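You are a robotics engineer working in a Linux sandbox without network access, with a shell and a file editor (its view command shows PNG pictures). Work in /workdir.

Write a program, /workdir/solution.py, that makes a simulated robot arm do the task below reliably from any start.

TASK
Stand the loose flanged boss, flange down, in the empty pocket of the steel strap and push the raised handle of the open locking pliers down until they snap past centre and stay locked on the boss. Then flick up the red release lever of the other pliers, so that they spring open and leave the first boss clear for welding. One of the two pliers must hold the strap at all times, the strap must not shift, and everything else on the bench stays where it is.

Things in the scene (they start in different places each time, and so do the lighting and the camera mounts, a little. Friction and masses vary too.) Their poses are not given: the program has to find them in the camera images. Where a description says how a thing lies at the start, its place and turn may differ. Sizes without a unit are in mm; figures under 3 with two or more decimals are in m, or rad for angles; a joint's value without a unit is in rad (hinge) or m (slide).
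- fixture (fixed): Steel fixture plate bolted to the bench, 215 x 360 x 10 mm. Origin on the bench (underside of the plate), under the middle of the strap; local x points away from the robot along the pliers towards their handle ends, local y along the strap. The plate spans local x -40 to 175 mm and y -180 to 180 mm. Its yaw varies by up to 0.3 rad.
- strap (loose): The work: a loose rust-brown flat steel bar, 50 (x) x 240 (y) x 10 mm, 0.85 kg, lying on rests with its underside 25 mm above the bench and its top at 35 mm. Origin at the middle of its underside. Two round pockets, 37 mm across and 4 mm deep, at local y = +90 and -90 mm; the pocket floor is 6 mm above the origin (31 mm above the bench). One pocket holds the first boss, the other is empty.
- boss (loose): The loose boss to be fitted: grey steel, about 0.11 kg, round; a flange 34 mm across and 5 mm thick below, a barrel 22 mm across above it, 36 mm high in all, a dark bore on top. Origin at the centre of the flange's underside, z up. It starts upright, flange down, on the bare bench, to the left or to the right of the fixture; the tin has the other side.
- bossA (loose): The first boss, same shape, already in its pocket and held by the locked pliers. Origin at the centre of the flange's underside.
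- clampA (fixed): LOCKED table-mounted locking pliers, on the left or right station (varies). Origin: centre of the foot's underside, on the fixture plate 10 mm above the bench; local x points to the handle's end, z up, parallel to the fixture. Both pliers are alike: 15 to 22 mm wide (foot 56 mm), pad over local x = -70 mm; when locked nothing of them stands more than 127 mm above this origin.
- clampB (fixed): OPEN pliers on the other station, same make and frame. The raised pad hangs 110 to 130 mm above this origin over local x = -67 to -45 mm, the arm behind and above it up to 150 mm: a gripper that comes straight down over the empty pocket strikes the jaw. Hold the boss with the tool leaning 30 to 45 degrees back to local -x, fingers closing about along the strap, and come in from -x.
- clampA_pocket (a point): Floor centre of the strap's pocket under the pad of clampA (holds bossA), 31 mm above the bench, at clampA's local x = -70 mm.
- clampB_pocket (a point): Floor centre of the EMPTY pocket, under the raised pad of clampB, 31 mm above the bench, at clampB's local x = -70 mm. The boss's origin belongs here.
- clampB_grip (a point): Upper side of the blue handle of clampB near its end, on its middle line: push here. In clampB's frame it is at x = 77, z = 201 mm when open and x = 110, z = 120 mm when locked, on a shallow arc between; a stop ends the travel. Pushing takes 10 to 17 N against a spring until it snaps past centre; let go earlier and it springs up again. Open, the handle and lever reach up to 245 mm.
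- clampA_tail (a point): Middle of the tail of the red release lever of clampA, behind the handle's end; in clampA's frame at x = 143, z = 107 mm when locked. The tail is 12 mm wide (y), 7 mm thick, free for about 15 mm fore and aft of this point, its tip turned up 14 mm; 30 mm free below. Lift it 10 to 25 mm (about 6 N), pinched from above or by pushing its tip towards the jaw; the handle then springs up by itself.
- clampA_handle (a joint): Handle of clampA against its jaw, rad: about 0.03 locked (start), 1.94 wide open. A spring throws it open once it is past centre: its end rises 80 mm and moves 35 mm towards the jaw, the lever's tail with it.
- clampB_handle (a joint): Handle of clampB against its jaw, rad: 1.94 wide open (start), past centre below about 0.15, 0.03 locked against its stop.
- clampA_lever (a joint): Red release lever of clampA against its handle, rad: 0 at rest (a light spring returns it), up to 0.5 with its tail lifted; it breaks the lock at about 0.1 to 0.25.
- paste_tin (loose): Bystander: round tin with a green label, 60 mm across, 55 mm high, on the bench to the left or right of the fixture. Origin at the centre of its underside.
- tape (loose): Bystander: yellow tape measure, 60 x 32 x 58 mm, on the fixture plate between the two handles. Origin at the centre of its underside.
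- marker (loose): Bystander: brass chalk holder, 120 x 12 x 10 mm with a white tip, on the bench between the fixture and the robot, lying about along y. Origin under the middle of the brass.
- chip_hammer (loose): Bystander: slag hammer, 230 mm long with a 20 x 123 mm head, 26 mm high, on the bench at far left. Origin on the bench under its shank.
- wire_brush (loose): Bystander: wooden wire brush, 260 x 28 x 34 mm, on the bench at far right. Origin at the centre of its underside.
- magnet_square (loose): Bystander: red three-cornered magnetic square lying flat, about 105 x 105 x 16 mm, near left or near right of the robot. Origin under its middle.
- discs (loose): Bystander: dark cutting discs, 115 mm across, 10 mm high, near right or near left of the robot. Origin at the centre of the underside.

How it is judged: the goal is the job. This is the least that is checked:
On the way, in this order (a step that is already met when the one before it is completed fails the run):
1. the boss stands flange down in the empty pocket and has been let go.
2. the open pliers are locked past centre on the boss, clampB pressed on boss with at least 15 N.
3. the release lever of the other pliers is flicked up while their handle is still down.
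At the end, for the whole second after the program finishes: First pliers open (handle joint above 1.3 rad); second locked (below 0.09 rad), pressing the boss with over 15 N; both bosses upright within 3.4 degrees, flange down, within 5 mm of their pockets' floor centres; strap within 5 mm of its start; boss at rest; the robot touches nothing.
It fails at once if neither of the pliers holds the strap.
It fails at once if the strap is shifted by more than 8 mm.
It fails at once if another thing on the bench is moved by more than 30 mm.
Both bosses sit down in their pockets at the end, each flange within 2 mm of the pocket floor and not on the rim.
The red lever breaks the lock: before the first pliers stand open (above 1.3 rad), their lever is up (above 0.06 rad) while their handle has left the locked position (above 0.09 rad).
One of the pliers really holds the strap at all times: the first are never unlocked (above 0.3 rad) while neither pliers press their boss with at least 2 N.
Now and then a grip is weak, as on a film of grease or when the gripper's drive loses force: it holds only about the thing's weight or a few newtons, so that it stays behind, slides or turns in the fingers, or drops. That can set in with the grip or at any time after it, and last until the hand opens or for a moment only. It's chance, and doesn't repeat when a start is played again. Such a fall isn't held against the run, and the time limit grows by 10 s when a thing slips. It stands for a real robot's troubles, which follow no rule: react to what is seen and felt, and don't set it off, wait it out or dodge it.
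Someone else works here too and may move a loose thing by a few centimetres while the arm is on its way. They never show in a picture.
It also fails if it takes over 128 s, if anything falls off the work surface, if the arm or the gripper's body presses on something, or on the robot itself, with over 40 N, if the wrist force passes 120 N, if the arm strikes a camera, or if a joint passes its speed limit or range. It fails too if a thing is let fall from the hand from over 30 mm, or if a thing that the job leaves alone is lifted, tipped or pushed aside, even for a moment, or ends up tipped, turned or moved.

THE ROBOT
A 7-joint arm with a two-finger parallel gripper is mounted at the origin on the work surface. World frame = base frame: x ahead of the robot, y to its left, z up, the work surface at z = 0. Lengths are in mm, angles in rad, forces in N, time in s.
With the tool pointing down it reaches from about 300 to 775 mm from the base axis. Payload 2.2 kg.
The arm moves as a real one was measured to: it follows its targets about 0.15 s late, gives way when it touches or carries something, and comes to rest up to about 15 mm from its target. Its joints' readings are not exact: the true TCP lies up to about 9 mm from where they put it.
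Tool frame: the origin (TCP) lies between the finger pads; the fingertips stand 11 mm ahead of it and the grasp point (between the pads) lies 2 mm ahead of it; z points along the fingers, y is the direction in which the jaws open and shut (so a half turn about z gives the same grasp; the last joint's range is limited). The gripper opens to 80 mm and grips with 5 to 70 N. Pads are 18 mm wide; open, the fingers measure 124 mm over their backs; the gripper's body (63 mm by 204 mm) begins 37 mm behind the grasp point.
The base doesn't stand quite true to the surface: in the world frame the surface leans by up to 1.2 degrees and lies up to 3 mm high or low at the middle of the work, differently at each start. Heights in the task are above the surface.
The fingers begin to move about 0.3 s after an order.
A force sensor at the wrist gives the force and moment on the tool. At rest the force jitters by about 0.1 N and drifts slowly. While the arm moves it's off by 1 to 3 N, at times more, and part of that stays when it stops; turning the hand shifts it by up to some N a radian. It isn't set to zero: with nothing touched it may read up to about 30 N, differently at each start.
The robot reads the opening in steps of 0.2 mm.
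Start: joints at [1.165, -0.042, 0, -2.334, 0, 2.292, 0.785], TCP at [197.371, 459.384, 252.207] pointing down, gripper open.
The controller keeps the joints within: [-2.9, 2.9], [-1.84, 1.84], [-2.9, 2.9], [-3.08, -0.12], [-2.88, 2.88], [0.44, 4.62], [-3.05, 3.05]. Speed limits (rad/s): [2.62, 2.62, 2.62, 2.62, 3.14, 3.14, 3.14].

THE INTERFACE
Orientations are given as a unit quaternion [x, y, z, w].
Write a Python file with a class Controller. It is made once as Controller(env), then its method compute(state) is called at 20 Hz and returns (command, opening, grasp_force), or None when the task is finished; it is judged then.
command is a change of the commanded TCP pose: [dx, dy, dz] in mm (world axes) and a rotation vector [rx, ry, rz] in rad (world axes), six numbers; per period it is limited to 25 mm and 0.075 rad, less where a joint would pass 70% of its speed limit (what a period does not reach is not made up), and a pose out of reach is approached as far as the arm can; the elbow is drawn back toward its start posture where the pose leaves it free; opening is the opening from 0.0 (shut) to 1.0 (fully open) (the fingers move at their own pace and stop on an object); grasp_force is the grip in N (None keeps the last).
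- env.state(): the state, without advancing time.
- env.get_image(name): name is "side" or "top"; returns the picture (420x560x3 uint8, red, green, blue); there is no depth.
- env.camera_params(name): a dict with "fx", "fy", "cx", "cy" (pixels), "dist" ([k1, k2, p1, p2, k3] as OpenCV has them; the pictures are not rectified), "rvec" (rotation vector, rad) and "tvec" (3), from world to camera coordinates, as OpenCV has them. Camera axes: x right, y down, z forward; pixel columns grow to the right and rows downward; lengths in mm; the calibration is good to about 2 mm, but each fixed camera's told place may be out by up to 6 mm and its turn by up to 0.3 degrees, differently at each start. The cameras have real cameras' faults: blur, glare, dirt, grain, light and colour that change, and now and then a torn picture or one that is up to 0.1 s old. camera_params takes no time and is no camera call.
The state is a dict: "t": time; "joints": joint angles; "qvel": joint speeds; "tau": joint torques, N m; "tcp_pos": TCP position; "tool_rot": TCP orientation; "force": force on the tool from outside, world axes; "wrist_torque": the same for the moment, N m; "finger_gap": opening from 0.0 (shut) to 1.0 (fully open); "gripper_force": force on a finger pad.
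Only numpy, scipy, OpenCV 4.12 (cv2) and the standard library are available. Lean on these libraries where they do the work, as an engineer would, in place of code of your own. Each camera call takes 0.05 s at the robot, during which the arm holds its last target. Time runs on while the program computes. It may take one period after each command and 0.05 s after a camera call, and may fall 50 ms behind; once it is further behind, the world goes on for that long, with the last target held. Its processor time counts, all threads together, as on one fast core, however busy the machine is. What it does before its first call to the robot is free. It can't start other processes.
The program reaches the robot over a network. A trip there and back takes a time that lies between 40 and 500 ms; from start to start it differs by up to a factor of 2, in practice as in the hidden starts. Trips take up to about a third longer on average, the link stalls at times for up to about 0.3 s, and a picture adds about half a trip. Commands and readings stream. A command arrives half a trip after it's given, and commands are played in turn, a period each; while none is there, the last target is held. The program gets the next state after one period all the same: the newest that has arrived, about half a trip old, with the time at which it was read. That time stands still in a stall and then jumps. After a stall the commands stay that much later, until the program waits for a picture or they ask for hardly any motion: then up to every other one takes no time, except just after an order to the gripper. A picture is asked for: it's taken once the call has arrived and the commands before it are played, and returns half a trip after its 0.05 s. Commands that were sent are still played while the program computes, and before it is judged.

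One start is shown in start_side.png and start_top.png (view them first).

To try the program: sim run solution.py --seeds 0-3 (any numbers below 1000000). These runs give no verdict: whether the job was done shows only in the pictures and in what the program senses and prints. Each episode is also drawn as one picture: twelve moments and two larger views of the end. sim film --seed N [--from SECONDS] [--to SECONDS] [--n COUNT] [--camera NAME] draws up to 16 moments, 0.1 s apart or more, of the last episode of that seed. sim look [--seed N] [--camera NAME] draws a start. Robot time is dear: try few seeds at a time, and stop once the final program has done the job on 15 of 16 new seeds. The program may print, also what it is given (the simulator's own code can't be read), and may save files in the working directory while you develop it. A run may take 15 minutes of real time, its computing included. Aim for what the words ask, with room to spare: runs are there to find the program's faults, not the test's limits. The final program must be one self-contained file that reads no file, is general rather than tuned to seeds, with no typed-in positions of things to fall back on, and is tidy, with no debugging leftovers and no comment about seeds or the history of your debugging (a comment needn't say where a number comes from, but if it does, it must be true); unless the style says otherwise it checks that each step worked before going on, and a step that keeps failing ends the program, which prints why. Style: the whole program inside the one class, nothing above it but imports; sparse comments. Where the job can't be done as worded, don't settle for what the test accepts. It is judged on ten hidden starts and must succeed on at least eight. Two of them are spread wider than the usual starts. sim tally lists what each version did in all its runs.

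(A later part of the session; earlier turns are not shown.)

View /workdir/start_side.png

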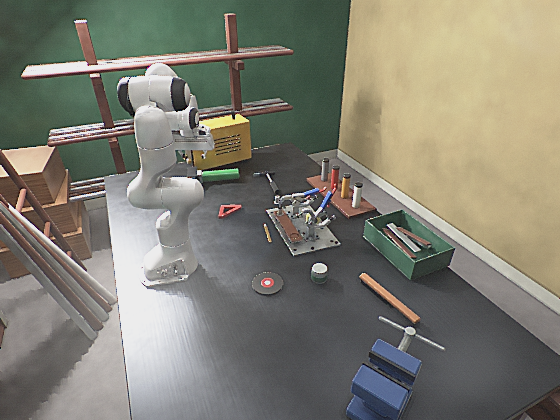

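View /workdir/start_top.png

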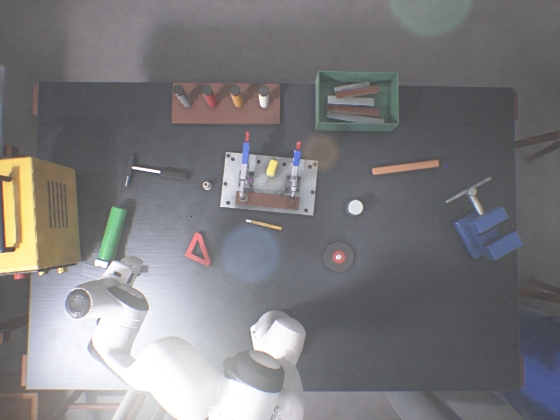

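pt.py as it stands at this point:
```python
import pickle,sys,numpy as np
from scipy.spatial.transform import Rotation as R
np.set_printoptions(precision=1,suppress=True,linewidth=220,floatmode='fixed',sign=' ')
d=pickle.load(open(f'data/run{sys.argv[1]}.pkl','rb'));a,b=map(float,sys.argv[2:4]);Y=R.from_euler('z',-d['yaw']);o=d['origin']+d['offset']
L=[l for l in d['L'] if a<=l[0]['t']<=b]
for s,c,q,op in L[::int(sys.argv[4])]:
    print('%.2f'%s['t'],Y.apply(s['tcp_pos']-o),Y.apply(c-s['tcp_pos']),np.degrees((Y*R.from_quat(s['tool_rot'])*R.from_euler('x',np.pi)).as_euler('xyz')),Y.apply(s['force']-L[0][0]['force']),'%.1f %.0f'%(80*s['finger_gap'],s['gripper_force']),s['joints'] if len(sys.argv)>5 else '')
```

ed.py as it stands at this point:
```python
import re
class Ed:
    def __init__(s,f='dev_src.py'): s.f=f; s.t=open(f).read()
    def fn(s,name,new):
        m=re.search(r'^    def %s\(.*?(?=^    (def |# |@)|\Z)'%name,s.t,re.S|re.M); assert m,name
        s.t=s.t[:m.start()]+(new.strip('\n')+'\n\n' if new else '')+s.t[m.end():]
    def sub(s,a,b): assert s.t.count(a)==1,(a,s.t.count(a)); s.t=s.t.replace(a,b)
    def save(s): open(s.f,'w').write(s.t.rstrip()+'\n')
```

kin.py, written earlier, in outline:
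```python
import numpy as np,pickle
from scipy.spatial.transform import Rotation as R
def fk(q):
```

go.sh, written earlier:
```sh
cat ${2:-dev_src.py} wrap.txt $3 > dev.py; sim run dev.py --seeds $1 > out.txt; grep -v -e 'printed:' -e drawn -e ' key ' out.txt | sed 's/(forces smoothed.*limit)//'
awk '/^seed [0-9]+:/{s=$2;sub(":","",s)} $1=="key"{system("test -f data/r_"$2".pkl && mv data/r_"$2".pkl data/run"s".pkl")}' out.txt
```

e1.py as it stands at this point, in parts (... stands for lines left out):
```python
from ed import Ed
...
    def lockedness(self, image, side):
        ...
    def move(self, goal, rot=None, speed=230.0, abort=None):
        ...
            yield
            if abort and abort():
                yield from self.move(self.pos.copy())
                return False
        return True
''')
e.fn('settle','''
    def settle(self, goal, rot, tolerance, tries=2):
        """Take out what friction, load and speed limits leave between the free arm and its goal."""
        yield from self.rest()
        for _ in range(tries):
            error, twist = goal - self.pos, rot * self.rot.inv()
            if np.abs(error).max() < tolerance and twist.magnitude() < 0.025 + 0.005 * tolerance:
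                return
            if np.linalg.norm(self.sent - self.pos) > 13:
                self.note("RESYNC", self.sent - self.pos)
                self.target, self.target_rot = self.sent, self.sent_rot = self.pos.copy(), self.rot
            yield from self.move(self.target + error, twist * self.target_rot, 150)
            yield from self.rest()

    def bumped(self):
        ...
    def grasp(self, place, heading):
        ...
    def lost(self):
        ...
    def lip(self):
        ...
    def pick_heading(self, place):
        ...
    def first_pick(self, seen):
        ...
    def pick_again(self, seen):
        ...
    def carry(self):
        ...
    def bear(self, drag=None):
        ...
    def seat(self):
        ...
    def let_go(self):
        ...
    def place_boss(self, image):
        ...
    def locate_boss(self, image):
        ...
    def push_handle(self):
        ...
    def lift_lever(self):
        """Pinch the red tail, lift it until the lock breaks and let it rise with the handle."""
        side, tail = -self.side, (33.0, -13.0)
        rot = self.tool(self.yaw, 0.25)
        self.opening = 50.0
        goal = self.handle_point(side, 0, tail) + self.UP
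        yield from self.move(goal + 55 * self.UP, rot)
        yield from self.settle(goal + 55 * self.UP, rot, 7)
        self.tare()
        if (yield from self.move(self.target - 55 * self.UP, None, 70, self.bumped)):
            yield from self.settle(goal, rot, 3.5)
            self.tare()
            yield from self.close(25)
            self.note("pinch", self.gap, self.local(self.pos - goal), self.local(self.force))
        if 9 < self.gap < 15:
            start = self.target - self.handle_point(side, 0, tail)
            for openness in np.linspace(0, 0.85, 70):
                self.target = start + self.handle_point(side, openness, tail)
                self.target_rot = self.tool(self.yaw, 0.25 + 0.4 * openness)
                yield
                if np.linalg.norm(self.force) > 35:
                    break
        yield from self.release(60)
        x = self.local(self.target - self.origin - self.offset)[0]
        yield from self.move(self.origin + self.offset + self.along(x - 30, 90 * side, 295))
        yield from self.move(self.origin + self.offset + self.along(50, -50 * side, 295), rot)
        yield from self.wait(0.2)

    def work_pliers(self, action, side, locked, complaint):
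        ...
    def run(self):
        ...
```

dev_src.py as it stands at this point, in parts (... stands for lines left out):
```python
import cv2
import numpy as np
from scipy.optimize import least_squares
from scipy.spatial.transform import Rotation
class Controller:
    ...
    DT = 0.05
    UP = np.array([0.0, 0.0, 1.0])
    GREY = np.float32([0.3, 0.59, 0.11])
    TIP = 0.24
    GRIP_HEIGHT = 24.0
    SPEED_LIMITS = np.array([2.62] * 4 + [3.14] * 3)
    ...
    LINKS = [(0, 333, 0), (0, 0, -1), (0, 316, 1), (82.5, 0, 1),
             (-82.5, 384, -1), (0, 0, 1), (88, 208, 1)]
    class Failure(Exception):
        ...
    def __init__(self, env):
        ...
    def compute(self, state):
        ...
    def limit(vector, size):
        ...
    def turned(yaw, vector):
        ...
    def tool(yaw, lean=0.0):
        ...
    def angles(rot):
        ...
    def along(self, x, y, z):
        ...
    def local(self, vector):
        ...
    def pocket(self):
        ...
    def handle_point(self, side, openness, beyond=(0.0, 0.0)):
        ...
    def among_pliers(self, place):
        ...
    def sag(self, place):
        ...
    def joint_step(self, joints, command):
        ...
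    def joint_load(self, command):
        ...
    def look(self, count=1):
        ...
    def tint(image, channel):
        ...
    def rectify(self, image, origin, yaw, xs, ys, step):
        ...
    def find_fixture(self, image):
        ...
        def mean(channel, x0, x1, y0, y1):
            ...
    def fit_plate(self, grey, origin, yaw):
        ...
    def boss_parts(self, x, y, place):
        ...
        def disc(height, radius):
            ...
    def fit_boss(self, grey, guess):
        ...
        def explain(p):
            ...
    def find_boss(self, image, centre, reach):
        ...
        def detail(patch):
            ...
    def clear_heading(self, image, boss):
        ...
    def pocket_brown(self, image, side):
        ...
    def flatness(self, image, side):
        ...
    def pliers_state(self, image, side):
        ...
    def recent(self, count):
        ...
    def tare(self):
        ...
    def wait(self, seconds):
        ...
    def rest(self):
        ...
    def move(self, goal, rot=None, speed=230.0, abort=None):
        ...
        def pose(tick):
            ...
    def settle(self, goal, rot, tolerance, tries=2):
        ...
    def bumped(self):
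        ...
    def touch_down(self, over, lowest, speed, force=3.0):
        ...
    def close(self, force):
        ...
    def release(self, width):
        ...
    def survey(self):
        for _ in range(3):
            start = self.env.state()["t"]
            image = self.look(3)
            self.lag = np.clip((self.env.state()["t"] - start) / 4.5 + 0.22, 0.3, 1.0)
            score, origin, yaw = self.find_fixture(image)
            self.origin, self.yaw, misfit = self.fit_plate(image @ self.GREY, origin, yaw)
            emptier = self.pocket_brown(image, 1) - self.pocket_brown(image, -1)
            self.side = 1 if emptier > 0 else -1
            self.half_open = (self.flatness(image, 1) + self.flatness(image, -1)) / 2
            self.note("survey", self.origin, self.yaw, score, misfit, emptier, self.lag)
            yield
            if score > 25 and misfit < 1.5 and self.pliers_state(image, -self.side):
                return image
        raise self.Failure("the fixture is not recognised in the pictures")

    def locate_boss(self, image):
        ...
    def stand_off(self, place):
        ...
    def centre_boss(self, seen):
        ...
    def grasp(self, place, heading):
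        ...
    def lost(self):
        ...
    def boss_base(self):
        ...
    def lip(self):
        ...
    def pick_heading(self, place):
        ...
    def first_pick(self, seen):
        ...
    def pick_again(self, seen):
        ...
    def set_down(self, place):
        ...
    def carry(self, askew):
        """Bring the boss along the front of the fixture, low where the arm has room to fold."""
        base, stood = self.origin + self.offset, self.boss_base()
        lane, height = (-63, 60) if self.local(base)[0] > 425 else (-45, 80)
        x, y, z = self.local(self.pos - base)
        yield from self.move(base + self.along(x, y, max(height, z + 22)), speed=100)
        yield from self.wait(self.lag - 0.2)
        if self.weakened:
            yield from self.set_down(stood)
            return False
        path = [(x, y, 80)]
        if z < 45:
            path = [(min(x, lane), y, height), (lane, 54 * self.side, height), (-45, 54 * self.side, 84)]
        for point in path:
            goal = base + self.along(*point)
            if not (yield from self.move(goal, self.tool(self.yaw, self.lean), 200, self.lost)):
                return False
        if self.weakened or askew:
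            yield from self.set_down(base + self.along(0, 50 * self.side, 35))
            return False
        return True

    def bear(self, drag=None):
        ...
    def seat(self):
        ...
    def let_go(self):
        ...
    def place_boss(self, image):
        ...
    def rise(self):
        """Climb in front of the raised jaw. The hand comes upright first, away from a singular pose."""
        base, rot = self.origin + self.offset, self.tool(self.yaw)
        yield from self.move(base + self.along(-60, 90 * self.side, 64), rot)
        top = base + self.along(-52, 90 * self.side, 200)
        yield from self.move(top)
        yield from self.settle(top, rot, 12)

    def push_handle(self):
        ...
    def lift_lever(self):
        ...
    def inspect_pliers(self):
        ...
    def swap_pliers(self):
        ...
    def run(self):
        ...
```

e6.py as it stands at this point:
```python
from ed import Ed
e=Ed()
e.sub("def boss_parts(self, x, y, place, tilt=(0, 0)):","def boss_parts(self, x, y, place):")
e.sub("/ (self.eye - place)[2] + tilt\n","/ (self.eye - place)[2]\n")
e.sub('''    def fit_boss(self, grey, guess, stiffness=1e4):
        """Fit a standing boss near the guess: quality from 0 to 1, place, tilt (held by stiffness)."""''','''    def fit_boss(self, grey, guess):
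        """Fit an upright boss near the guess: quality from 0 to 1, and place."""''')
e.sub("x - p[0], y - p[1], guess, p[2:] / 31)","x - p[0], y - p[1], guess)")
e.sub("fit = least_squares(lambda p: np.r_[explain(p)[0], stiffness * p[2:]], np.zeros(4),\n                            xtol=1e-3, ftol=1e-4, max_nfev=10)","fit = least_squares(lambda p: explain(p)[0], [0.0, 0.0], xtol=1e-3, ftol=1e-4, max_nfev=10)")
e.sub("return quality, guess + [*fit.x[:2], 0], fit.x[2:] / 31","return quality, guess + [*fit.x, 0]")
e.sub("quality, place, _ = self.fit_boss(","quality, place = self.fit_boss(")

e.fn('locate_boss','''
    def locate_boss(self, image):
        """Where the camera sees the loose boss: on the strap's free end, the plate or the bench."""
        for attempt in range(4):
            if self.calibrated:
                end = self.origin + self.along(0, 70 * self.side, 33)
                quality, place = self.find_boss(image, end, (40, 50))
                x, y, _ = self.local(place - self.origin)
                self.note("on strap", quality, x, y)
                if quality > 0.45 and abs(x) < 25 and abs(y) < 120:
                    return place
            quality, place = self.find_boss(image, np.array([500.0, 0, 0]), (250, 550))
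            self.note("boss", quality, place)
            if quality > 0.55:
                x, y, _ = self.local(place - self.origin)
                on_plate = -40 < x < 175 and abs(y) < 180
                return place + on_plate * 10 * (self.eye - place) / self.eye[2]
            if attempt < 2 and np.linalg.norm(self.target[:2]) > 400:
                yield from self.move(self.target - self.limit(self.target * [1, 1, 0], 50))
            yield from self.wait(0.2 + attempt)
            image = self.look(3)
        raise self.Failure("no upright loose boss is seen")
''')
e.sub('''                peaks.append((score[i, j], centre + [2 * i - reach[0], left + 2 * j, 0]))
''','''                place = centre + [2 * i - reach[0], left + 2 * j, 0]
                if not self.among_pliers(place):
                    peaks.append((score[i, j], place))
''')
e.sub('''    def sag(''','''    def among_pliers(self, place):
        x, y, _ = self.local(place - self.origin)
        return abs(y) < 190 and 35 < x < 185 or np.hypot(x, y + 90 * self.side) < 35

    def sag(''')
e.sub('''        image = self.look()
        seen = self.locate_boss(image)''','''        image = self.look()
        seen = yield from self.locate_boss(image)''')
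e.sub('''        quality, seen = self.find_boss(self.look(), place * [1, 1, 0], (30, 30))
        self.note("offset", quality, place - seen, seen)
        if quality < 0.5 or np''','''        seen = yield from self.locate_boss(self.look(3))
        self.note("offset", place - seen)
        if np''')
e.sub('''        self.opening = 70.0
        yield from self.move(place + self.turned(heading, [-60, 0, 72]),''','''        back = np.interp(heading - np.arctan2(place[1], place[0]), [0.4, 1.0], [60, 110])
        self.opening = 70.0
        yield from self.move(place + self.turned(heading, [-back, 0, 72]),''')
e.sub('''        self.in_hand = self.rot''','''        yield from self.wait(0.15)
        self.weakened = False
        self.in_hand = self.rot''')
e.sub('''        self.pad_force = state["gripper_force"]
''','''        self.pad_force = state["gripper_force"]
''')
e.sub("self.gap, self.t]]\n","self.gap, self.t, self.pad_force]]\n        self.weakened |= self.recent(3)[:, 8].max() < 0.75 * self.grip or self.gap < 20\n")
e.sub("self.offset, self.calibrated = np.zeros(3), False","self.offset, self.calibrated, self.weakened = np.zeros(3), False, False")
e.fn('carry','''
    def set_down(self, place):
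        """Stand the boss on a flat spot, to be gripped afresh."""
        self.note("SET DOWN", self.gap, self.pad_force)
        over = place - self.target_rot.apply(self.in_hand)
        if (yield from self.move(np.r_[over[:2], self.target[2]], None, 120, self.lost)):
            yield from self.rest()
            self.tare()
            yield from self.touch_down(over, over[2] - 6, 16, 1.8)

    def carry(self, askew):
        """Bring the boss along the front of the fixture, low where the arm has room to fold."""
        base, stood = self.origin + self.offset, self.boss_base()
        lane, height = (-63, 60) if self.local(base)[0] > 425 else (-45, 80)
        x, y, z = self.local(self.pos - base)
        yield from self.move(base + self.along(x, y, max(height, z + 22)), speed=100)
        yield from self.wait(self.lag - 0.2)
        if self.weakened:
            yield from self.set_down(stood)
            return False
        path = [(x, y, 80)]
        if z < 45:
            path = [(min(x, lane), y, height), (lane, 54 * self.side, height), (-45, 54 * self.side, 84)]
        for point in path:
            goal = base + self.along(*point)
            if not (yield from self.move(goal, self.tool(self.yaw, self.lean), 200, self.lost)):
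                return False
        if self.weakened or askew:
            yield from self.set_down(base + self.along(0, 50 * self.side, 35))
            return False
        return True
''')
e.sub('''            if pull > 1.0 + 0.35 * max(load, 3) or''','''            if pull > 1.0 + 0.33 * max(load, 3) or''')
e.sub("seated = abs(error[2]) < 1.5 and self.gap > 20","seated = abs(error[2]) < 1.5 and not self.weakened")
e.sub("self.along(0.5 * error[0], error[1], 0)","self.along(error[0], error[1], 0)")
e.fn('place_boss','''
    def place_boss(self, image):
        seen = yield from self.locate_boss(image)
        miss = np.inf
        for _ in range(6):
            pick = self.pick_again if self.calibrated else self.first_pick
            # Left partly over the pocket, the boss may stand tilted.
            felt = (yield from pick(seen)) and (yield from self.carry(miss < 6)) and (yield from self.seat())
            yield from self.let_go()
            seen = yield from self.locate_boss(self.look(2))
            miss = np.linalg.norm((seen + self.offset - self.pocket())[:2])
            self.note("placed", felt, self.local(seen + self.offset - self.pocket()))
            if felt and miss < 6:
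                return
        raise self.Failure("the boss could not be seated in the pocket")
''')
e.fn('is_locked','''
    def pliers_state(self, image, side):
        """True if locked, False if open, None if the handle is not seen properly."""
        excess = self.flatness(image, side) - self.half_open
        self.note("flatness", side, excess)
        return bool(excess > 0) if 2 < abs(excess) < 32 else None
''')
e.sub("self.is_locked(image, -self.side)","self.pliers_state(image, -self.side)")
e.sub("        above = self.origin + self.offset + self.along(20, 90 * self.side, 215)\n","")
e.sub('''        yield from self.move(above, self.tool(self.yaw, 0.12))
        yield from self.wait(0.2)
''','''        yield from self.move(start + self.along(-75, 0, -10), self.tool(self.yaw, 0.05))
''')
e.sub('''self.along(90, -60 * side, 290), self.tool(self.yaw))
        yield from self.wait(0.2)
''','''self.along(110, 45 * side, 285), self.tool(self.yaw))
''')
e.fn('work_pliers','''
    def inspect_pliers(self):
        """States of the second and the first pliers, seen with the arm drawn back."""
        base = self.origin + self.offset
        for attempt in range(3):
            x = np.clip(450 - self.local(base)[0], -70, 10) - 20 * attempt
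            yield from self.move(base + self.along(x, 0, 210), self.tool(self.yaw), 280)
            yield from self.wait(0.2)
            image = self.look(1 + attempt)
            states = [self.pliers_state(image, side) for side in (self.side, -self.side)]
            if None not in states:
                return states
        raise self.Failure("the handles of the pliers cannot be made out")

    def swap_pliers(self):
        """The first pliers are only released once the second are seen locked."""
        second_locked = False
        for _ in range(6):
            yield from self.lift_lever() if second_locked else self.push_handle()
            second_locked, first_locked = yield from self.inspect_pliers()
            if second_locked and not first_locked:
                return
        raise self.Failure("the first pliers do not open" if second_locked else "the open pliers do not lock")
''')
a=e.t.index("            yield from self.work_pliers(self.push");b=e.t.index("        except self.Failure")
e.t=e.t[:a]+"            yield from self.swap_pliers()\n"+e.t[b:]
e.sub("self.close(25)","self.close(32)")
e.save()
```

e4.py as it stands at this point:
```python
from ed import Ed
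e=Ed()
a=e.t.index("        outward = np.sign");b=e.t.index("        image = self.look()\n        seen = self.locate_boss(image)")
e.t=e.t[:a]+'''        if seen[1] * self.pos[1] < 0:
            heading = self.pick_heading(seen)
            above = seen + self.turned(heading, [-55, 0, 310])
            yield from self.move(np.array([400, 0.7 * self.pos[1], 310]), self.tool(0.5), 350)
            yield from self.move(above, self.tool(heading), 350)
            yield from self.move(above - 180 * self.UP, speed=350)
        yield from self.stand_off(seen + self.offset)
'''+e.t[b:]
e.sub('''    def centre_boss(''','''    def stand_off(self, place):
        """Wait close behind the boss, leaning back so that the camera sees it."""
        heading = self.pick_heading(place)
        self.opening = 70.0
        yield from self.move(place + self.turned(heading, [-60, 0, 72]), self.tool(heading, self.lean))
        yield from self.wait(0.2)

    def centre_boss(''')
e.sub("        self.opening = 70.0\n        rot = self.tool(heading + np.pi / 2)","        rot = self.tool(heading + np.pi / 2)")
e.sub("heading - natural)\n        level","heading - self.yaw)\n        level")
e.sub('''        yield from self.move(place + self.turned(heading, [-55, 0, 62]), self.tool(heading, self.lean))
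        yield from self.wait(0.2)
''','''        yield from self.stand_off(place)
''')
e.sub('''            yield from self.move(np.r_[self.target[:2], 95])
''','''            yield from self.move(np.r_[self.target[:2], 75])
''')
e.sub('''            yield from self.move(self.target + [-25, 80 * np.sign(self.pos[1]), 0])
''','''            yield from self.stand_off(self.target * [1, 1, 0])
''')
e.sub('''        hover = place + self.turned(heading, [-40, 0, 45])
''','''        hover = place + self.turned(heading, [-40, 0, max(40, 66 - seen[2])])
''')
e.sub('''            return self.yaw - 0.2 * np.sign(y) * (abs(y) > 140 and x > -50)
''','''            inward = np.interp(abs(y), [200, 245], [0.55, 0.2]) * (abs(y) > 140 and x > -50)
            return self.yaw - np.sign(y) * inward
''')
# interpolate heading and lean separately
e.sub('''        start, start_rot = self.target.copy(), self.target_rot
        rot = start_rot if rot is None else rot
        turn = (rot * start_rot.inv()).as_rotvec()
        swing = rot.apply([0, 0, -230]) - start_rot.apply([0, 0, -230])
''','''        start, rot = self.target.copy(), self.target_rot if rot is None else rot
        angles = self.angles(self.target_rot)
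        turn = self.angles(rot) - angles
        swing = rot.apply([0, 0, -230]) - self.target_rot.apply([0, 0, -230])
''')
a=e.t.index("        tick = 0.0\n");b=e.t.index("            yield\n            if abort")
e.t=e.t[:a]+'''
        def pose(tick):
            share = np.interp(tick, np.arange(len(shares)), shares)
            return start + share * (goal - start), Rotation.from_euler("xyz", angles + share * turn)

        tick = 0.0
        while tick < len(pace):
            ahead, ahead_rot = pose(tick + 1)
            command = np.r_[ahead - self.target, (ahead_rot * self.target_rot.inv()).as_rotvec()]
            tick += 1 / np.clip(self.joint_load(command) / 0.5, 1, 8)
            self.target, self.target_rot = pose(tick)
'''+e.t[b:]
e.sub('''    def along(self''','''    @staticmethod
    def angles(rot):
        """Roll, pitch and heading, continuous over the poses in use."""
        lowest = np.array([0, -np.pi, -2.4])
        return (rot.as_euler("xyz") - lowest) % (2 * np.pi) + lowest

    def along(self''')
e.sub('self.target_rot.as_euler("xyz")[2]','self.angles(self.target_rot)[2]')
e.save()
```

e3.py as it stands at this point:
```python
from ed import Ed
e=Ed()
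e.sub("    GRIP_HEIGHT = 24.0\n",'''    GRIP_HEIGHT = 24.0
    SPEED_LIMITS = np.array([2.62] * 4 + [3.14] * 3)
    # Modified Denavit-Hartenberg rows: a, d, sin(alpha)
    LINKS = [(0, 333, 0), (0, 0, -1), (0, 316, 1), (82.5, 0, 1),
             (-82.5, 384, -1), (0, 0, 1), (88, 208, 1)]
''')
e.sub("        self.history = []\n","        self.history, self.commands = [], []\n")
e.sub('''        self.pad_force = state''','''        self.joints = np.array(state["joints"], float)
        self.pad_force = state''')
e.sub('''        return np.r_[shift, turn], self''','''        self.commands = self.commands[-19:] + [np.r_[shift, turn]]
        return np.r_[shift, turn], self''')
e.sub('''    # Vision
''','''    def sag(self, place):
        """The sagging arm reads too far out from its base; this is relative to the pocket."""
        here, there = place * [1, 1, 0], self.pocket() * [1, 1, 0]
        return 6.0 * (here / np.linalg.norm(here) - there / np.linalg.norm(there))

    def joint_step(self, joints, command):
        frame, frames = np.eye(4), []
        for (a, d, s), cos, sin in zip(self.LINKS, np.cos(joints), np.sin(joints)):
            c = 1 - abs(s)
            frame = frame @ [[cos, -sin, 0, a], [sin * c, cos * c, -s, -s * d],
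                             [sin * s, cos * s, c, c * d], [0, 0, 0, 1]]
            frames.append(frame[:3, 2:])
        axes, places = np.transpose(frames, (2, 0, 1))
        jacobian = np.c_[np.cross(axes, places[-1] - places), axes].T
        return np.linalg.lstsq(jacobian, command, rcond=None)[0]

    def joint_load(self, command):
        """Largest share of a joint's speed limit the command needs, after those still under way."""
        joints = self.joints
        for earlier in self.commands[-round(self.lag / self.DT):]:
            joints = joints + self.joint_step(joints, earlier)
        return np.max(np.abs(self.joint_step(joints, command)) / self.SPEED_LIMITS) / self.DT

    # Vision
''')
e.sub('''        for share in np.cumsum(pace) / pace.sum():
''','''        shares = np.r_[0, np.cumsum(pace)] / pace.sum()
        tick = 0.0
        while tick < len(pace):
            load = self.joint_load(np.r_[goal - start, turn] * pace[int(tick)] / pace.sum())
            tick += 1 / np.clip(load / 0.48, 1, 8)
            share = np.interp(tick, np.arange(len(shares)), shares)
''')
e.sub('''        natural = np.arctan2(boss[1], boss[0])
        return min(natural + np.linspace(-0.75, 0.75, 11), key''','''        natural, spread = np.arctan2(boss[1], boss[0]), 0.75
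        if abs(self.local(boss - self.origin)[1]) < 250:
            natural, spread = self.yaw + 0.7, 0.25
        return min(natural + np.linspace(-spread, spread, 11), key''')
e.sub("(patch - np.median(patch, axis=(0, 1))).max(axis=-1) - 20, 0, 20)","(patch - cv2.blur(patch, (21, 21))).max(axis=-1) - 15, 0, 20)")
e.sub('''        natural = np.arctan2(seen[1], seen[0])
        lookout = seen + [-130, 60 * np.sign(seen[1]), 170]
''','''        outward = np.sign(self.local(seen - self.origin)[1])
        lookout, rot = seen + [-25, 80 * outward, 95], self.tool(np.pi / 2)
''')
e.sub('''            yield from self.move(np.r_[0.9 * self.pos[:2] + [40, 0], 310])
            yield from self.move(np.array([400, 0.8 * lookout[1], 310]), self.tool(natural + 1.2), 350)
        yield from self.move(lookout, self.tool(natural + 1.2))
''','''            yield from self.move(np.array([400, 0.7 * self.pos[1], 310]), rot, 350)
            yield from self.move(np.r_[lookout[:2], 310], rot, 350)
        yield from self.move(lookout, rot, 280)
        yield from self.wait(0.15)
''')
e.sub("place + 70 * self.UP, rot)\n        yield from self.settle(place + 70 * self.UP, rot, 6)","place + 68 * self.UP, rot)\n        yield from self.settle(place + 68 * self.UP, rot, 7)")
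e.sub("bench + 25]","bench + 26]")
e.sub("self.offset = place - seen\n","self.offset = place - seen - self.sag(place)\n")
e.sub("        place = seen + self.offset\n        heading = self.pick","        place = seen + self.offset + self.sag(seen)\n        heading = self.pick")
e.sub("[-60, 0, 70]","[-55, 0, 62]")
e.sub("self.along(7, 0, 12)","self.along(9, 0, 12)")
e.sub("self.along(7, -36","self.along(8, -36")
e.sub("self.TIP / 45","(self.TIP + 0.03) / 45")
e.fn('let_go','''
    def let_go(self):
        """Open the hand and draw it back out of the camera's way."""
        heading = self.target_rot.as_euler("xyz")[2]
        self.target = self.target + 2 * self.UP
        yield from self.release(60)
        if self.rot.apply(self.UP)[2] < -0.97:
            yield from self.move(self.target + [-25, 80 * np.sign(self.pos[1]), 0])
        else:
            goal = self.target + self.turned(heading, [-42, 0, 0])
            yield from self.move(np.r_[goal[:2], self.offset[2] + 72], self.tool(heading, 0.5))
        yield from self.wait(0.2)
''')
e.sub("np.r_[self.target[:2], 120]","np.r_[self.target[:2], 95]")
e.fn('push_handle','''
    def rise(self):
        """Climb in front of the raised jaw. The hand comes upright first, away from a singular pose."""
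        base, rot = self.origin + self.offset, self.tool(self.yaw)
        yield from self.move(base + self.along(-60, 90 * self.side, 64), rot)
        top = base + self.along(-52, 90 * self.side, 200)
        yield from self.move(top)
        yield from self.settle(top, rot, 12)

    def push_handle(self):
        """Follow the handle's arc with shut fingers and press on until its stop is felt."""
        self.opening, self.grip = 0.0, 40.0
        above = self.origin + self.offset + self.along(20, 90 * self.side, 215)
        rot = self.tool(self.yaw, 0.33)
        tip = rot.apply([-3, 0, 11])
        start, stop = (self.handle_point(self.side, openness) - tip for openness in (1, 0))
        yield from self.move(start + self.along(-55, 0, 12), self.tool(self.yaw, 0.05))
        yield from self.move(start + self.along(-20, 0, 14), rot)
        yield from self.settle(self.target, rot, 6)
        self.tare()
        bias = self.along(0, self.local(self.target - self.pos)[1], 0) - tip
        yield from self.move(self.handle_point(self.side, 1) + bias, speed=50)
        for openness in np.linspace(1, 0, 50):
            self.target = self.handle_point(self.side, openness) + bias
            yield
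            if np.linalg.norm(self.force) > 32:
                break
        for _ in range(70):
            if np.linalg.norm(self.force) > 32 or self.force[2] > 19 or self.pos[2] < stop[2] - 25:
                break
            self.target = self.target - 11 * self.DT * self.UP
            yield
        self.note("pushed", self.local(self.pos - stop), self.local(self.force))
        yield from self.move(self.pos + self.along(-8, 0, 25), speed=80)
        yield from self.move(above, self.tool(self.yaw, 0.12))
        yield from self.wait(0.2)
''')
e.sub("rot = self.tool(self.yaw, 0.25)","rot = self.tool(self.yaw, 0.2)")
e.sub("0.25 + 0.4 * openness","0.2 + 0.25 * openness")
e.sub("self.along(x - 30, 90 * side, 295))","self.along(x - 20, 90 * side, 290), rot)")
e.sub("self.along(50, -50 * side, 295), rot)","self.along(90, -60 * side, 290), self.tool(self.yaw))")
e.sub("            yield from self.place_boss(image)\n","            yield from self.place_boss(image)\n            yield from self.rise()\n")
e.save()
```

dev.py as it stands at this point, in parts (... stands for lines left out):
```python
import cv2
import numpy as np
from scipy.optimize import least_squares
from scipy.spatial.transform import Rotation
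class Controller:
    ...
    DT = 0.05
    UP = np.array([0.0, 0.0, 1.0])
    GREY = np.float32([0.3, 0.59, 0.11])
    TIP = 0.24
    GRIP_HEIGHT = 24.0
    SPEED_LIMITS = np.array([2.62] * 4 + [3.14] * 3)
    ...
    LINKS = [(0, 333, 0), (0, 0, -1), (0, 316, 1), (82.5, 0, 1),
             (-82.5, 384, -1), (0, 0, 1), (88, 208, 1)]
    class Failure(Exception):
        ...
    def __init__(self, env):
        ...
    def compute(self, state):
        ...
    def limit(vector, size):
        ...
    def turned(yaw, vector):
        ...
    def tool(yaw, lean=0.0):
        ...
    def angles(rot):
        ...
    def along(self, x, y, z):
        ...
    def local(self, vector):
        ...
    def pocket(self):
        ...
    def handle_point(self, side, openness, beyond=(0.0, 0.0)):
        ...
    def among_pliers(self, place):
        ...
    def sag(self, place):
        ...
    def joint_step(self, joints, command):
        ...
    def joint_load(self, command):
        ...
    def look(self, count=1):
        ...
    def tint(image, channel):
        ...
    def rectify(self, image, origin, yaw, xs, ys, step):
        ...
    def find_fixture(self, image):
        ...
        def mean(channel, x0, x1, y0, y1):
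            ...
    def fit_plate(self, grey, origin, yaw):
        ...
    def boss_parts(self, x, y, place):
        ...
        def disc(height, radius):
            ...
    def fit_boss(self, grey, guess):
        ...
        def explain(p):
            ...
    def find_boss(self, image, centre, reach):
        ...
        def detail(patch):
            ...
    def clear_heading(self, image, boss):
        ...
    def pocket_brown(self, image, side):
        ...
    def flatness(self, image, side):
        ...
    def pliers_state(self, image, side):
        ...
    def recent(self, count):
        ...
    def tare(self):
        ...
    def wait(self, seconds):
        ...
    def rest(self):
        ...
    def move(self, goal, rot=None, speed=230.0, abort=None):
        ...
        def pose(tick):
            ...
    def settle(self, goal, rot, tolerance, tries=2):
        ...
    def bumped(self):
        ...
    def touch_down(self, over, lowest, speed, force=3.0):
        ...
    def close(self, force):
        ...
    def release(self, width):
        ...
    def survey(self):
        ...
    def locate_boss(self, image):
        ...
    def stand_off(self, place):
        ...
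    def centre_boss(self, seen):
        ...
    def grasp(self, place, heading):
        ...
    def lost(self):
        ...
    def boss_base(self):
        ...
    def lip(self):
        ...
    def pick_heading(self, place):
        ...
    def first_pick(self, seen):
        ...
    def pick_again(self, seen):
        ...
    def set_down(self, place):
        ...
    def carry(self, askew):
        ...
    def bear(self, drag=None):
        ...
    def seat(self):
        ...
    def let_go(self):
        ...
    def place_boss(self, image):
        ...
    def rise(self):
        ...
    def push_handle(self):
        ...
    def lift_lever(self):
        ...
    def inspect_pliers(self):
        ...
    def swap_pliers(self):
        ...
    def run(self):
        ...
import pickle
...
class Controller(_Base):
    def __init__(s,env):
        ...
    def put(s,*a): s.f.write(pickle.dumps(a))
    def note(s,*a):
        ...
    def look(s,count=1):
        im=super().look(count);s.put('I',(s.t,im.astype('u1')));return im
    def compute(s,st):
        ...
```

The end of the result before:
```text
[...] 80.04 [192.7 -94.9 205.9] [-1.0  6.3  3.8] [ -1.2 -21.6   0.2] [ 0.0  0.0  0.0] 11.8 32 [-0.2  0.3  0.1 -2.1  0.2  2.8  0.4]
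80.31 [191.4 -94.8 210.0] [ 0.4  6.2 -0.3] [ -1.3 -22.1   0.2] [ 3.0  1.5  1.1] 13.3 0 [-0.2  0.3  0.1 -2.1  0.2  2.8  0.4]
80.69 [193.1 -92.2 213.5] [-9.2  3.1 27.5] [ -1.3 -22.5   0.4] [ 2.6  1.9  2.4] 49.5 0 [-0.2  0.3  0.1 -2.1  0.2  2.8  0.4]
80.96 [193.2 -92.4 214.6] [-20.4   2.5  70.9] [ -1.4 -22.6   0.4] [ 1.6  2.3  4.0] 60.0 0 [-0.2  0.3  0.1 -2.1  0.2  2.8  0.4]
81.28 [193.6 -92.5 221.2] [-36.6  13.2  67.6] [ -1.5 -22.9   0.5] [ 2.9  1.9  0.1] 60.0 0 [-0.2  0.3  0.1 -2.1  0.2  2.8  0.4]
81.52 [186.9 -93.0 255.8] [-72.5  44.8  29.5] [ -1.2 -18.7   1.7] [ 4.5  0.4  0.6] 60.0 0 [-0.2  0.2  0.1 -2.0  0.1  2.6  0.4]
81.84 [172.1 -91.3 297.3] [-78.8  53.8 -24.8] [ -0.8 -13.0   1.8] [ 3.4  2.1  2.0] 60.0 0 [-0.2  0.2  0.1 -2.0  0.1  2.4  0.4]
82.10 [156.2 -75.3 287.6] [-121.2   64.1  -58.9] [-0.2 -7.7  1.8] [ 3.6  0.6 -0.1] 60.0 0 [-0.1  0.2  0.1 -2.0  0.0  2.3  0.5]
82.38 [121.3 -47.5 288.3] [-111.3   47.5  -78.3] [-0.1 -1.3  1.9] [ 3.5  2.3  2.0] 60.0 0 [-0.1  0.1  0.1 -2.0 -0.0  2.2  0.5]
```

```bash
cd /workdir; python3 pt.py 13 33.3 33.9 1; cat > e7.py <<'E'
from ed import Ed
import re
e=Ed()
e.fn('look','''
    def look(self, count):
        """Median of some top pictures, taken with the arm at rest."""
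        yield from self.wait(0.2)
        image = np.median([np.float32(self.env.get_image("top")) for _ in range(count)], axis=0)
        yield
        self.resync()
        return image
''')
e.sub('''            if np.linalg.norm(self.sent - self.pos) > 13:
                self.note("RESYNC", self.sent - self.pos)
                self.target, self.target_rot = self.sent, self.sent_rot = self.pos.copy(), self.rot
''','''            self.resync()
''')
e.sub('''    def settle(''','''    def resync(self):
        """If the free arm rests far from its target, the robot has dropped part of a command."""
        if np.linalg.norm(self.sent - self.pos) > 13:
            self.note("RESYNC", self.sent - self.pos)
            self.target, self.target_rot = self.sent, self.sent_rot = self.pos.copy(), self.rot

    def settle(''')
e.sub('''            start = self.env.state()["t"]
            image = self.look(3)
            self.lag = np.clip((self.env.state()["t"] - start) / 4.5 + 0.22, 0.3, 1.0)
''','''            start = self.t
            image = yield from self.look(3)
            # A picture takes about one and a half network trips.
            self.lag = np.clip((self.t - start) / 4.5 + 0.17, 0.3, 1.0)
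''')
e.sub('''self.lag)
            yield
            if score''','''self.lag)
            if score''')
e.sub('''            yield from self.wait(0.2 + attempt)
            image = self.look(3)''','''            yield from self.wait(attempt)
            image = yield from self.look(3)''')
e.sub('''        image = self.look()
        seen = yield from self.locate_boss(image)''','''        image = yield from self.look(1)
        seen = yield from self.locate_boss(image)''')
e.sub('''        seen = yield from self.locate_boss(self.look(3))''','''        image = yield from self.look(3)
        seen = yield from self.locate_boss(image)''')
e.sub('''            seen = yield from self.locate_boss(self.look(2))''','''            image = yield from self.look(1)
            seen = yield from self.locate_boss(image)''')
e.sub('''            yield from self.wait(0.2)
            image = self.look(1 + attempt)''','''            image = yield from self.look(2 + attempt)''')
e.sub('''self.tool(heading, 0.5))
        yield from self.wait(0.2)
''','''self.tool(heading, 0.5))
''')
e.fn('stand_off','''
    def lookout(self, place, heading, lean):
        """A pose close behind the boss from which the arm does not hide it."""
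        outward = self.turned(-heading, place - self.eye)[0]
        back = max(60, 0.27 * outward + 85 - 290 * np.sin(lean))
        back += np.interp(heading - np.arctan2(place[1], place[0]), [0.4, 1.0], [0, 50])
        return place + self.turned(heading, [-back, 0, 70]), self.tool(heading, lean)
''')
a=e.t.index("        if seen[1] * self.pos[1] < 0:");b=e.t.index("        image = yield from self.look(1)")
e.t=e.t[:a]+'''        self.opening = 70.0
        lookout, rot = self.lookout(seen + self.offset, self.yaw, 0.12)
        if self.local(seen - self.origin)[1] * self.local(self.pos - self.origin)[1] < 0:
            yield from self.move(np.r_[self.pos[:2], 310], speed=350)
            yield from self.move(np.array([420, 0.5 * self.pos[1], 310]), self.tool(self.yaw), 380)
            yield from self.move(np.r_[lookout[:2], 310], speed=380)
        yield from self.move(lookout, rot, 280)
'''+e.t[b:]
e.sub("        yield from self.stand_off(place)\n","        yield from self.move(*self.lookout(place, heading, self.lean))\n")
e.sub("yield from self.stand_off(self.target * [1, 1, 0])","yield from self.move(*self.lookout(self.target * [1, 1, 0], self.yaw, 0.12))")
e.sub("self.gap, self.t, self.pad_force]]","self.gap, self.t]]")
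e.sub("self.recent(3)[:, 8].max() < 0.75 * self.grip","self.pad_force < 0.7 * self.grip")
e.sub("top > 12","top > 5")
e.sub('''        self.note("pushed", self.local(self.pos - stop), self.local(self.force))
''','''        self.note("pushed", self.local(self.pos - stop), self.local(self.force))
        if np.abs(self.pos - stop).max() < 12:
            self.offset[2] += 0.7 * (self.pos - stop)[2]
''')
e.sub("        for _ in range(70):\n            if np.linalg.norm(self.force) > 32 or","        for _ in range(90):\n            if np.linalg.norm(self.force) > 32 or")
e.save()
E
python3 e7.py; sed -i 's/im=super().look(count)/im=yield from super().look(count)/' wrap.txt
cat > mock.py <<'E'
import sys
from kin import *
from dev_src import Controller
from multiprocessing import Pool
W=np.r_[0,1,1,1,1,1,0.];cam=pickle.load(open('data/s0.pkl','rb'))['cam']['top']
class Env:
    def camera_params(s,n):return cam
    def get_image(s,n):return np.zeros((4,4,3))
class C(Controller):
    stage='start';n=0
    def note(s,*a):
        if a[0]!='RESYNC':s.stage=a[0]
    def survey(s): yield
    def locate_boss(s,im):
        yield
        return s.pocket()-s.offset if s.stage=='level' else s.boss.copy()
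    def clear_heading(s,im,b):
        return s.yaw+.7+s.g.uniform(-.25,.25) if abs(s.local(b-s.origin)[1])<250 else np.arctan2(b[1],b[0])+s.g.uniform(-.75,.75)
    def pliers_state(s,im,side): return side==s.side or s.stage!='pinch'
    def touch_down(s,over,low,speed,f=3):
        z={22:11,10:63,7:60}[speed];yield from s.move(np.r_[over[:2],z]+s.sent-s.pos,speed=speed);yield from s.rest();return True
    def close(s,f):
        yield from s.wait(1.3);s.grip=f;s.G={15:21.5,60:21,32:12}[f];yield
    def release(s,w): yield from s.wait(.9);s.G=w;yield
    def seat(s):
        yield from super().seat();s.offset*=0;yield from s.move(s.pocket()+[0,0,25]+s.sent-s.pos);return True
    def bear(s,drag=None): s.target=s.target+s.along(-(drag or 0)*.05,0,0);yield
def one(i):
    g=np.random.default_rng(i);c=C(Env());c.g=g
    while 1:
        r=g.uniform(385,560);az=g.uniform(-.4,.4);c.yaw=az+g.uniform(-.35,.35);c.side=g.choice([-1,1]);c.origin=np.array([r*np.cos(az),r*np.sin(az),0])
        c.boss=np.array([g.uniform(340,640),g.choice([-1,1])*g.uniform(190,450),0]);l=c.local(c.boss-c.origin)
        if abs(l[1])>220:break
    c.lag=.6;c.G=80;q=Q0.copy();Q=[q]*12;lost={}
    for k in range(2600):
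        T,_=fk(Q[-12]);r_=c.compute(dict(t=k*.05,tcp_pos=T[:3,3],tool_rot=R.from_matrix(T[:3,:3]).as_quat(),joints=Q[-12],finger_gap=c.G/80,gripper_force=60,force=np.zeros(3)+[0,0,25*(c.stage=='placed' and c.local(T[:3,3]-c.origin)[0]>150 and T[2,3]<140)]))
        if r_ is None:break
        p=fk(q)[0][:3,3];q,s=step(q,r_[0][:3],r_[0][3:],.03,W=W);Q.append(q)
        lost[c.stage]=lost.get(c.stage,0)+np.linalg.norm(fk(q)[0][:3,3]-p-r_[0][:3])
    Q=np.array(Q);m=np.minimum(Q-LO,HI-Q).min(0)
    return i,k*.05,round(r),round(c.yaw-az,2),c.boss.round(),l.round(),{a:round(b) for a,b in lost.items() if b>5},{j+1:round(float(m[j]),2) for j in range(7) if m[j]<.05}
if __name__=='__main__':
    A=Pool(4).map(one,range(100))
    for a in A:
        if a[-2] or a[-1]:print(*a)
    print(np.percentile([a[1] for a in A],[0,50,90,100]))
E
OMP_NUM_THREADS=1 python3 mock.py
```

```text
33.31 [  45.7  216.1   55.8] [-90.0   1.2  -0.8] [  2.1 -35.0 -25.9] [ 0.0  0.0  0.0] 20.9 60 
33.36 [  45.7  216.1   55.8] [-97.0   1.2  -0.8] [  2.1 -35.0 -25.9] [ 0.0 -0.3 -0.1] 20.9 60 
33.50 [  45.3  215.9   55.7] [-102.3    1.4   -0.6] [  2.0 -34.9 -25.9] [ 0.4 -0.4  0.2] 21.1 34 
33.55 [  44.3  215.4   55.2] [-105.4    1.9   -0.2] [  1.8 -34.9 -25.6] [ 1.3 -0.5  0.6] 21.6 10 
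33.60 [  42.0  214.8   54.3] [-105.9    2.6    0.8] [  1.3 -34.7 -25.0] [ 1.0 -0.1 -0.4] 21.1 60 
33.65 [  38.2  213.9   53.0] [-103.6    3.4    2.0] [  0.7 -34.4 -24.1] [ 1.7 -0.3 -0.8] 20.7 60 
33.70 [  33.3  213.3   52.2] [-98.6   2.4   2.9] [  0.2 -34.2 -22.8] [ 1.9  1.0 -2.1] 20.7 60 
33.75 [  26.7  212.8   51.5] [-92.1  -0.4   3.5] [ -0.3 -34.1 -21.2] [ 1.4  0.0 -0.5] 20.7 60 
33.76 [  25.5  212.8   51.4] [-90.8  -5.1   3.6] [ -0.4 -34.1 -20.9] [ 1.6 -0.3 -0.3] 20.7 60 
33.80 [  18.6  212.5   51.0] [-84.0 -11.4   4.1] [ -0.7 -34.0 -19.4] [-0.4 -0.4 -0.2] 20.7 60 
33.85 [   9.4  212.4   50.5] [-74.8 -19.3   4.5] [ -1.1 -33.9 -17.5] [-0.2 -0.2  1.2] 20.7 60 
33.90 [ -0.3 212.4  50.2] [-65.1 -29.0   4.9] [ -1.4 -33.7 -15.5] [ 0.1 -0.6 -0.5] 20.7 60 
3 68.7 400 0.21 [368. 303.   0.] [-23. 386.   0.] {} {4: 0.02}
8 76.0 417 0.22 [ 417. -344.    0.] [  18. -242.    0.] {'grasp': 11} {5: 0.0}
31 73.15 394 0.34 [ 517. -446.    0.] [ 110. -354.    0.] {'grasp': 8, 'placed': 58} {4: 0.0}
34 69.45 386 -0.18 [485. 395.   0.] [149. 266.   0.] {'placed': 17} {4: 0.0}
36 70.85000000000001 417 0.28 [ 545. -323.    0.] [  71. -309.    0.] {'placed': 6} {4: 0.05}
44 69.0 406 -0.07 [389. 413.   0.] [-136.  472.    0.] {} {4: 0.03}
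53 69.3 387 -0.12 [371. 363.   0.] [  7. 296.   0.] {} {4: 0.03}
65 73.2 393 -0.09 [ 623. -345.    0.] [ 254. -333.    0.] {} {4: 0.03}
85 73.35000000000001 393 -0.03 [ 604. -396.    0.] [ 230. -377.    0.] {} {4: 0.03}
[67.55  70.775 72.66  76.   ]
```

```bash
cd /workdir; cat > e8.py <<'E'
from ed import Ed
e=Ed()
e.sub('''        yield from self.move(base + self.along(-60, 90 * self.side, 64), rot)
        top = base + self.along(-52, 90 * self.side, 200)
''','''        x = np.interp(np.linalg.norm(self.pocket()[:2]), [385, 420], [-44, -56])
        yield from self.move(base + self.along(x, 90 * self.side, 64), rot)
        top = base + self.along(x + 3, 90 * self.side, 200)
''')
e.sub("max(height, z + 22)","height if z < 45 else z + 17")
e.sub("path = [(x, y, 80)]","path = [(-12, y, 76)]")
e.sub("            goal = base + self.along(*point)\n","            goal = base + self.along(*point) + 10 * self.weakened * self.UP\n")
e.sub("self.along(0, 50 * self.side, 35)","self.along(-9, 48 * self.side, 35)")
e.save()
E
python3 e8.py; cat > fault.txt <<'E'

_B2=Controller
class Controller(_B2):
    fired=False;left=0;stage=''
    def note(s,*a):
        s.stage=a[0];super().note(*a)
        if a[0]=='survey':
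            s.kind=FAULTS['%.1f'%s.tvec[0]];print('FAULT',s.kind)
        if a[0]=='strap top' and s.kind=='miss' and not s.fired: s.fired=True;s.offset+=s.along(0,-16*s.side,0)
    def compute(s,st):
        r=super().compute(st)
        if r and s.stage=='grasp' and not s.fired:
            x,y,z=s.local(s.sent-s.origin-s.offset)
            if (s.kind=='drop' and abs(y)<170) or (s.kind=='high' and abs(y)<60 and x>-5): s.fired=True;s.left=12
            if s.kind=='slide' and abs(y)<170: s.fired=True;s.left=1
        if r and s.left: s.left-=1;return r[0],(.275 if s.kind=='slide' else .33),r[2]
        return r
FAULTS={'-13.1':'drop','7.9':'slide','-0.5':'miss','-7.4':'high'}
E
bash go.sh 0,1,4,5 dev_src.py fault.txt | grep -v -e squeeze -e flatness
```

```text
seed 0: ran (49.7 s, 0.72 s of it while the program computed)
  peaks : {'wrist_N': 19.1, 'joint_speed': 0.61}
    2.2 survey [ 435.22 -115.23    0.  ] -0.38 46.18 0.15 0.62 0.66
    FAULT drop
    2.2 boss 0.8 [379.96 368.15   0.  ]
    4.7 boss 0.74 [380.18 368.43   0.  ]
    10.1 bench 11.81 0.7
    20.7 boss 0.84 [383.59 370.81   0.  ]
    20.7 offset [-0.3   0.15 11.81]
    25.5 grasp 20.69 59.86 [ 1.7   0.22 -2.6 ] [-0.31  0.05  0.59]
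    30.1 SET DOWN 26.38 0.0
    33.4 on strap 0.0 -0.0 70.0
    33.4 boss 0.0 [719.32   9.17   0.  ]
    35.5 on strap 0.0 -0.0 70.0
    35.5 boss 0.39 [380.14  26.48   0.  ]
    38.5 on strap 0.0 -0.0 70.0
    38.5 boss 0.39 [380.22  26.65   0.  ]
    42.6 on strap 0.0 -0.0 70.0
    42.6 boss 0.39 [380.21  26.61   0.  ]
    Stopped: no upright loose boss is seen
seed 1: ran (94.22 s, 1.02 s of it while the program computed)
  peaks : {'wrist_N': 26.55, 'joint_speed': 0.6}
    1.6 survey [453.07 157.25   0.  ] 0.4 48.25 0.24 1.08 0.53
    FAULT slide
    1.6 boss 0.89 [ 513.12 -265.55    0.  ]
    7.0 boss 0.86 [ 513.29 -265.45    0.  ]
    11.8 bench 3.86 -0.57
    25.2 boss 0.53 [ 505.65 -252.73    0.  ]
    27.3 boss 0.88 [ 504.94 -252.98    0.  ]
    27.3 offset [ 10.36 -14.81   3.86]
    31.3 grasp 20.88 59.96 [ 0.74  0.15 -2.61] [-0.02  0.03 -0.01]
    35.9 SET DOWN 20.88 59.95
    42.6 on strap 0.75 -8.83 44.51
    42.6 placed False [ -8.83 -45.49   2.  ]
    46.5 grasp 20.88 59.83 [-0.49 -0.67  1.39] [-0.68  0.12  0.73]
    50.9 strap top 1.42
    55.8 landed [-8.8  -0.58  1.75]
    59.4 wall [-16.51   2.75  -0.16] [1.33 0.5  3.72]
    62.2 level [-1.25  4.15  0.41] [0.01 0.   1.  ] [ 1.13 -0.24  3.59] 20.88 59.82
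    64.2 on strap 0.77 -1.22 89.11
    64.2 placed True [-1.22 -0.89  2.  ]
    74.2 pushed [-5.01 -1.11 -1.  ] [-9.64 -0.78 19.17]
    84.4 pinch 11.77 [-0.6  -5.16  0.36] [-1.3  -3.52  0.97]
seed 4: stopped at 128.01 s: out of time (128.01 s, 0.57 s of it while the program computed)
  peaks : {'wrist_N': 17.68, 'joint_speed': 0.49}
    1.8 survey [467.88 -39.55   0.  ] -0.22 47.92 0.27 0.81 0.57
    FAULT miss
    1.8 boss 0.87 [532.25 310.02   0.  ]
    4.0 boss 0.87 [532.25 310.01   0.  ]
    9.7 bench 6.22 0.75
    19.3 boss 0.83 [526.67 308.36   0.  ]
    19.3 offset [9.67 4.13 6.22]
    23.3 grasp 20.88 60.0 [-0.62  0.08  0.55] [ 0.05 -0.09 -0.14]
    31.2 strap top 6.78
    35.3 landed [-7.58 -0.02  3.94]
    41.2 wall [-21.67  -2.43   3.73] [ 1.58 -0.26  4.98]
    46.0 level [-5.78 -1.81  4.1 ] [-0.01 -0.    1.  ] [0.12 0.36 4.88] 20.88 60.0
    47.9 on strap 0.76 -7.64 71.29
    47.9 placed False [ -7.64 -18.71   2.  ]
    53.2 grasp 20.88 59.99 [0.06 0.48 0.91] [-0.62  0.    1.74]
    58.1 strap top 4.52
    62.2 landed [-8.39 -1.42  3.73]
    68.2 wall [-21.04  -0.05   3.44] [ 1.25 -0.46  5.05]
    72.9 level [-6.73 -1.09  4.04] [ 0. -0.  1.] [-0.12  0.06  4.98] 20.88 59.99
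    74.8 on strap 0.76 -6.92 71.81
    74.8 placed False [ -6.92 -18.19   2.  ]
    79.9 grasp 20.88 59.98 [0.05 0.56 0.9 ] [-0.48  0.17  1.72]
    84.7 strap top 2.27
    89.1 landed [-8.51 -1.37  3.8 ]
    95.2 wall [-21.23   1.07   3.47] [ 1.5  -0.04  5.39]
    99.9 level [-6.31  0.69  4.02] [ 0. -0.  1.] [0.09 0.44 4.88] 20.88 59.98
    101.9 on strap 0.82 -5.93 73.61
    101.9 placed False [ -5.93 -16.39   2.  ]
    107.0 grasp 20.88 59.97 [0.03 0.65 0.8 ] [-0.58  0.36  2.09]
    112.2 strap top 0.19
    116.3 landed [-8.85 -1.56  3.79]
    122.3 wall [-21.27   0.14   3.46] [1.66 0.17 5.47]
    127.0 level [-6.5  -0.97  3.86] [ 0. -0.  1.] [ 0.37 -0.02  4.61] 20.88 59.98
seed 5: stopped at 128.01 s: out of time (128.01 s, 0.79 s of it while the program computed)
  peaks : {'wrist_N': 28.69, 'joint_speed': 0.5}
    2.4 survey [501.2  103.56   0.  ] 0.44 46.55 0.34 -1.0 0.71
    FAULT high
    2.4 boss 0.86 [ 386.44 -312.75    0.  ]
    8.2 boss 0.52 [ 385.53 -313.22    0.  ]
    11.1 boss 0.87 [ 386.34 -312.76    0.  ]
    16.7 bench -2.07 -1.72
    28.2 boss 0.9 [ 380.96 -308.41    0.  ]
    28.2 offset [ 7.37 -8.07 -2.07]
    33.1 grasp 20.88 59.99 [ 0.46 -0.55 -0.42] [ 0.03 -0.2   0.26]
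    40.6 strap top 8.24
    45.7 landed [-7.13  0.36  3.39]
    51.7 wall [-21.06  -0.93   3.2 ] [1.32 0.43 4.69]
    56.5 level [-5.24  0.49  5.72] [-0.01  0.01  1.  ] [0.34 0.57 5.13] 20.69 59.99
    59.0 on strap 0.64 -4.37 -91.74
    59.0 placed False [-4.37 -1.74  2.  ]
    64.8 grasp 20.88 59.81 [0.68 1.88 1.17] [-0.52  1.39  0.81]
    65.7 SET DOWN 20.88 59.8
    71.4 on strap 0.74 -13.41 -54.31
    71.4 placed False [-13.41  35.69   2.  ]
    76.8 grasp 20.88 59.99 [-0.12  0.23  1.52] [-0.54  0.03  0.16]
    82.0 strap top 6.3
    87.0 landed [-7.34  0.99  0.55]
    91.2 wall [-16.6    1.69  -0.89] [1.39 0.98 5.3 ]
    94.3 level [-1.97  2.33 -0.45] [-0.  0.  1.] [ 0.9  -1.06  3.04] 20.88 60.0
    96.7 on strap 0.78 -2.65 -91.6
    96.7 placed True [-2.65 -1.6   2.  ]
    108.0 pushed [-5.22  2.96 -1.94] [-8.56  2.65 19.16]
    119.6 pinch 11.77 [-0.85  1.99  0.37] [-1.06  1.73  1.08]
4 run
```

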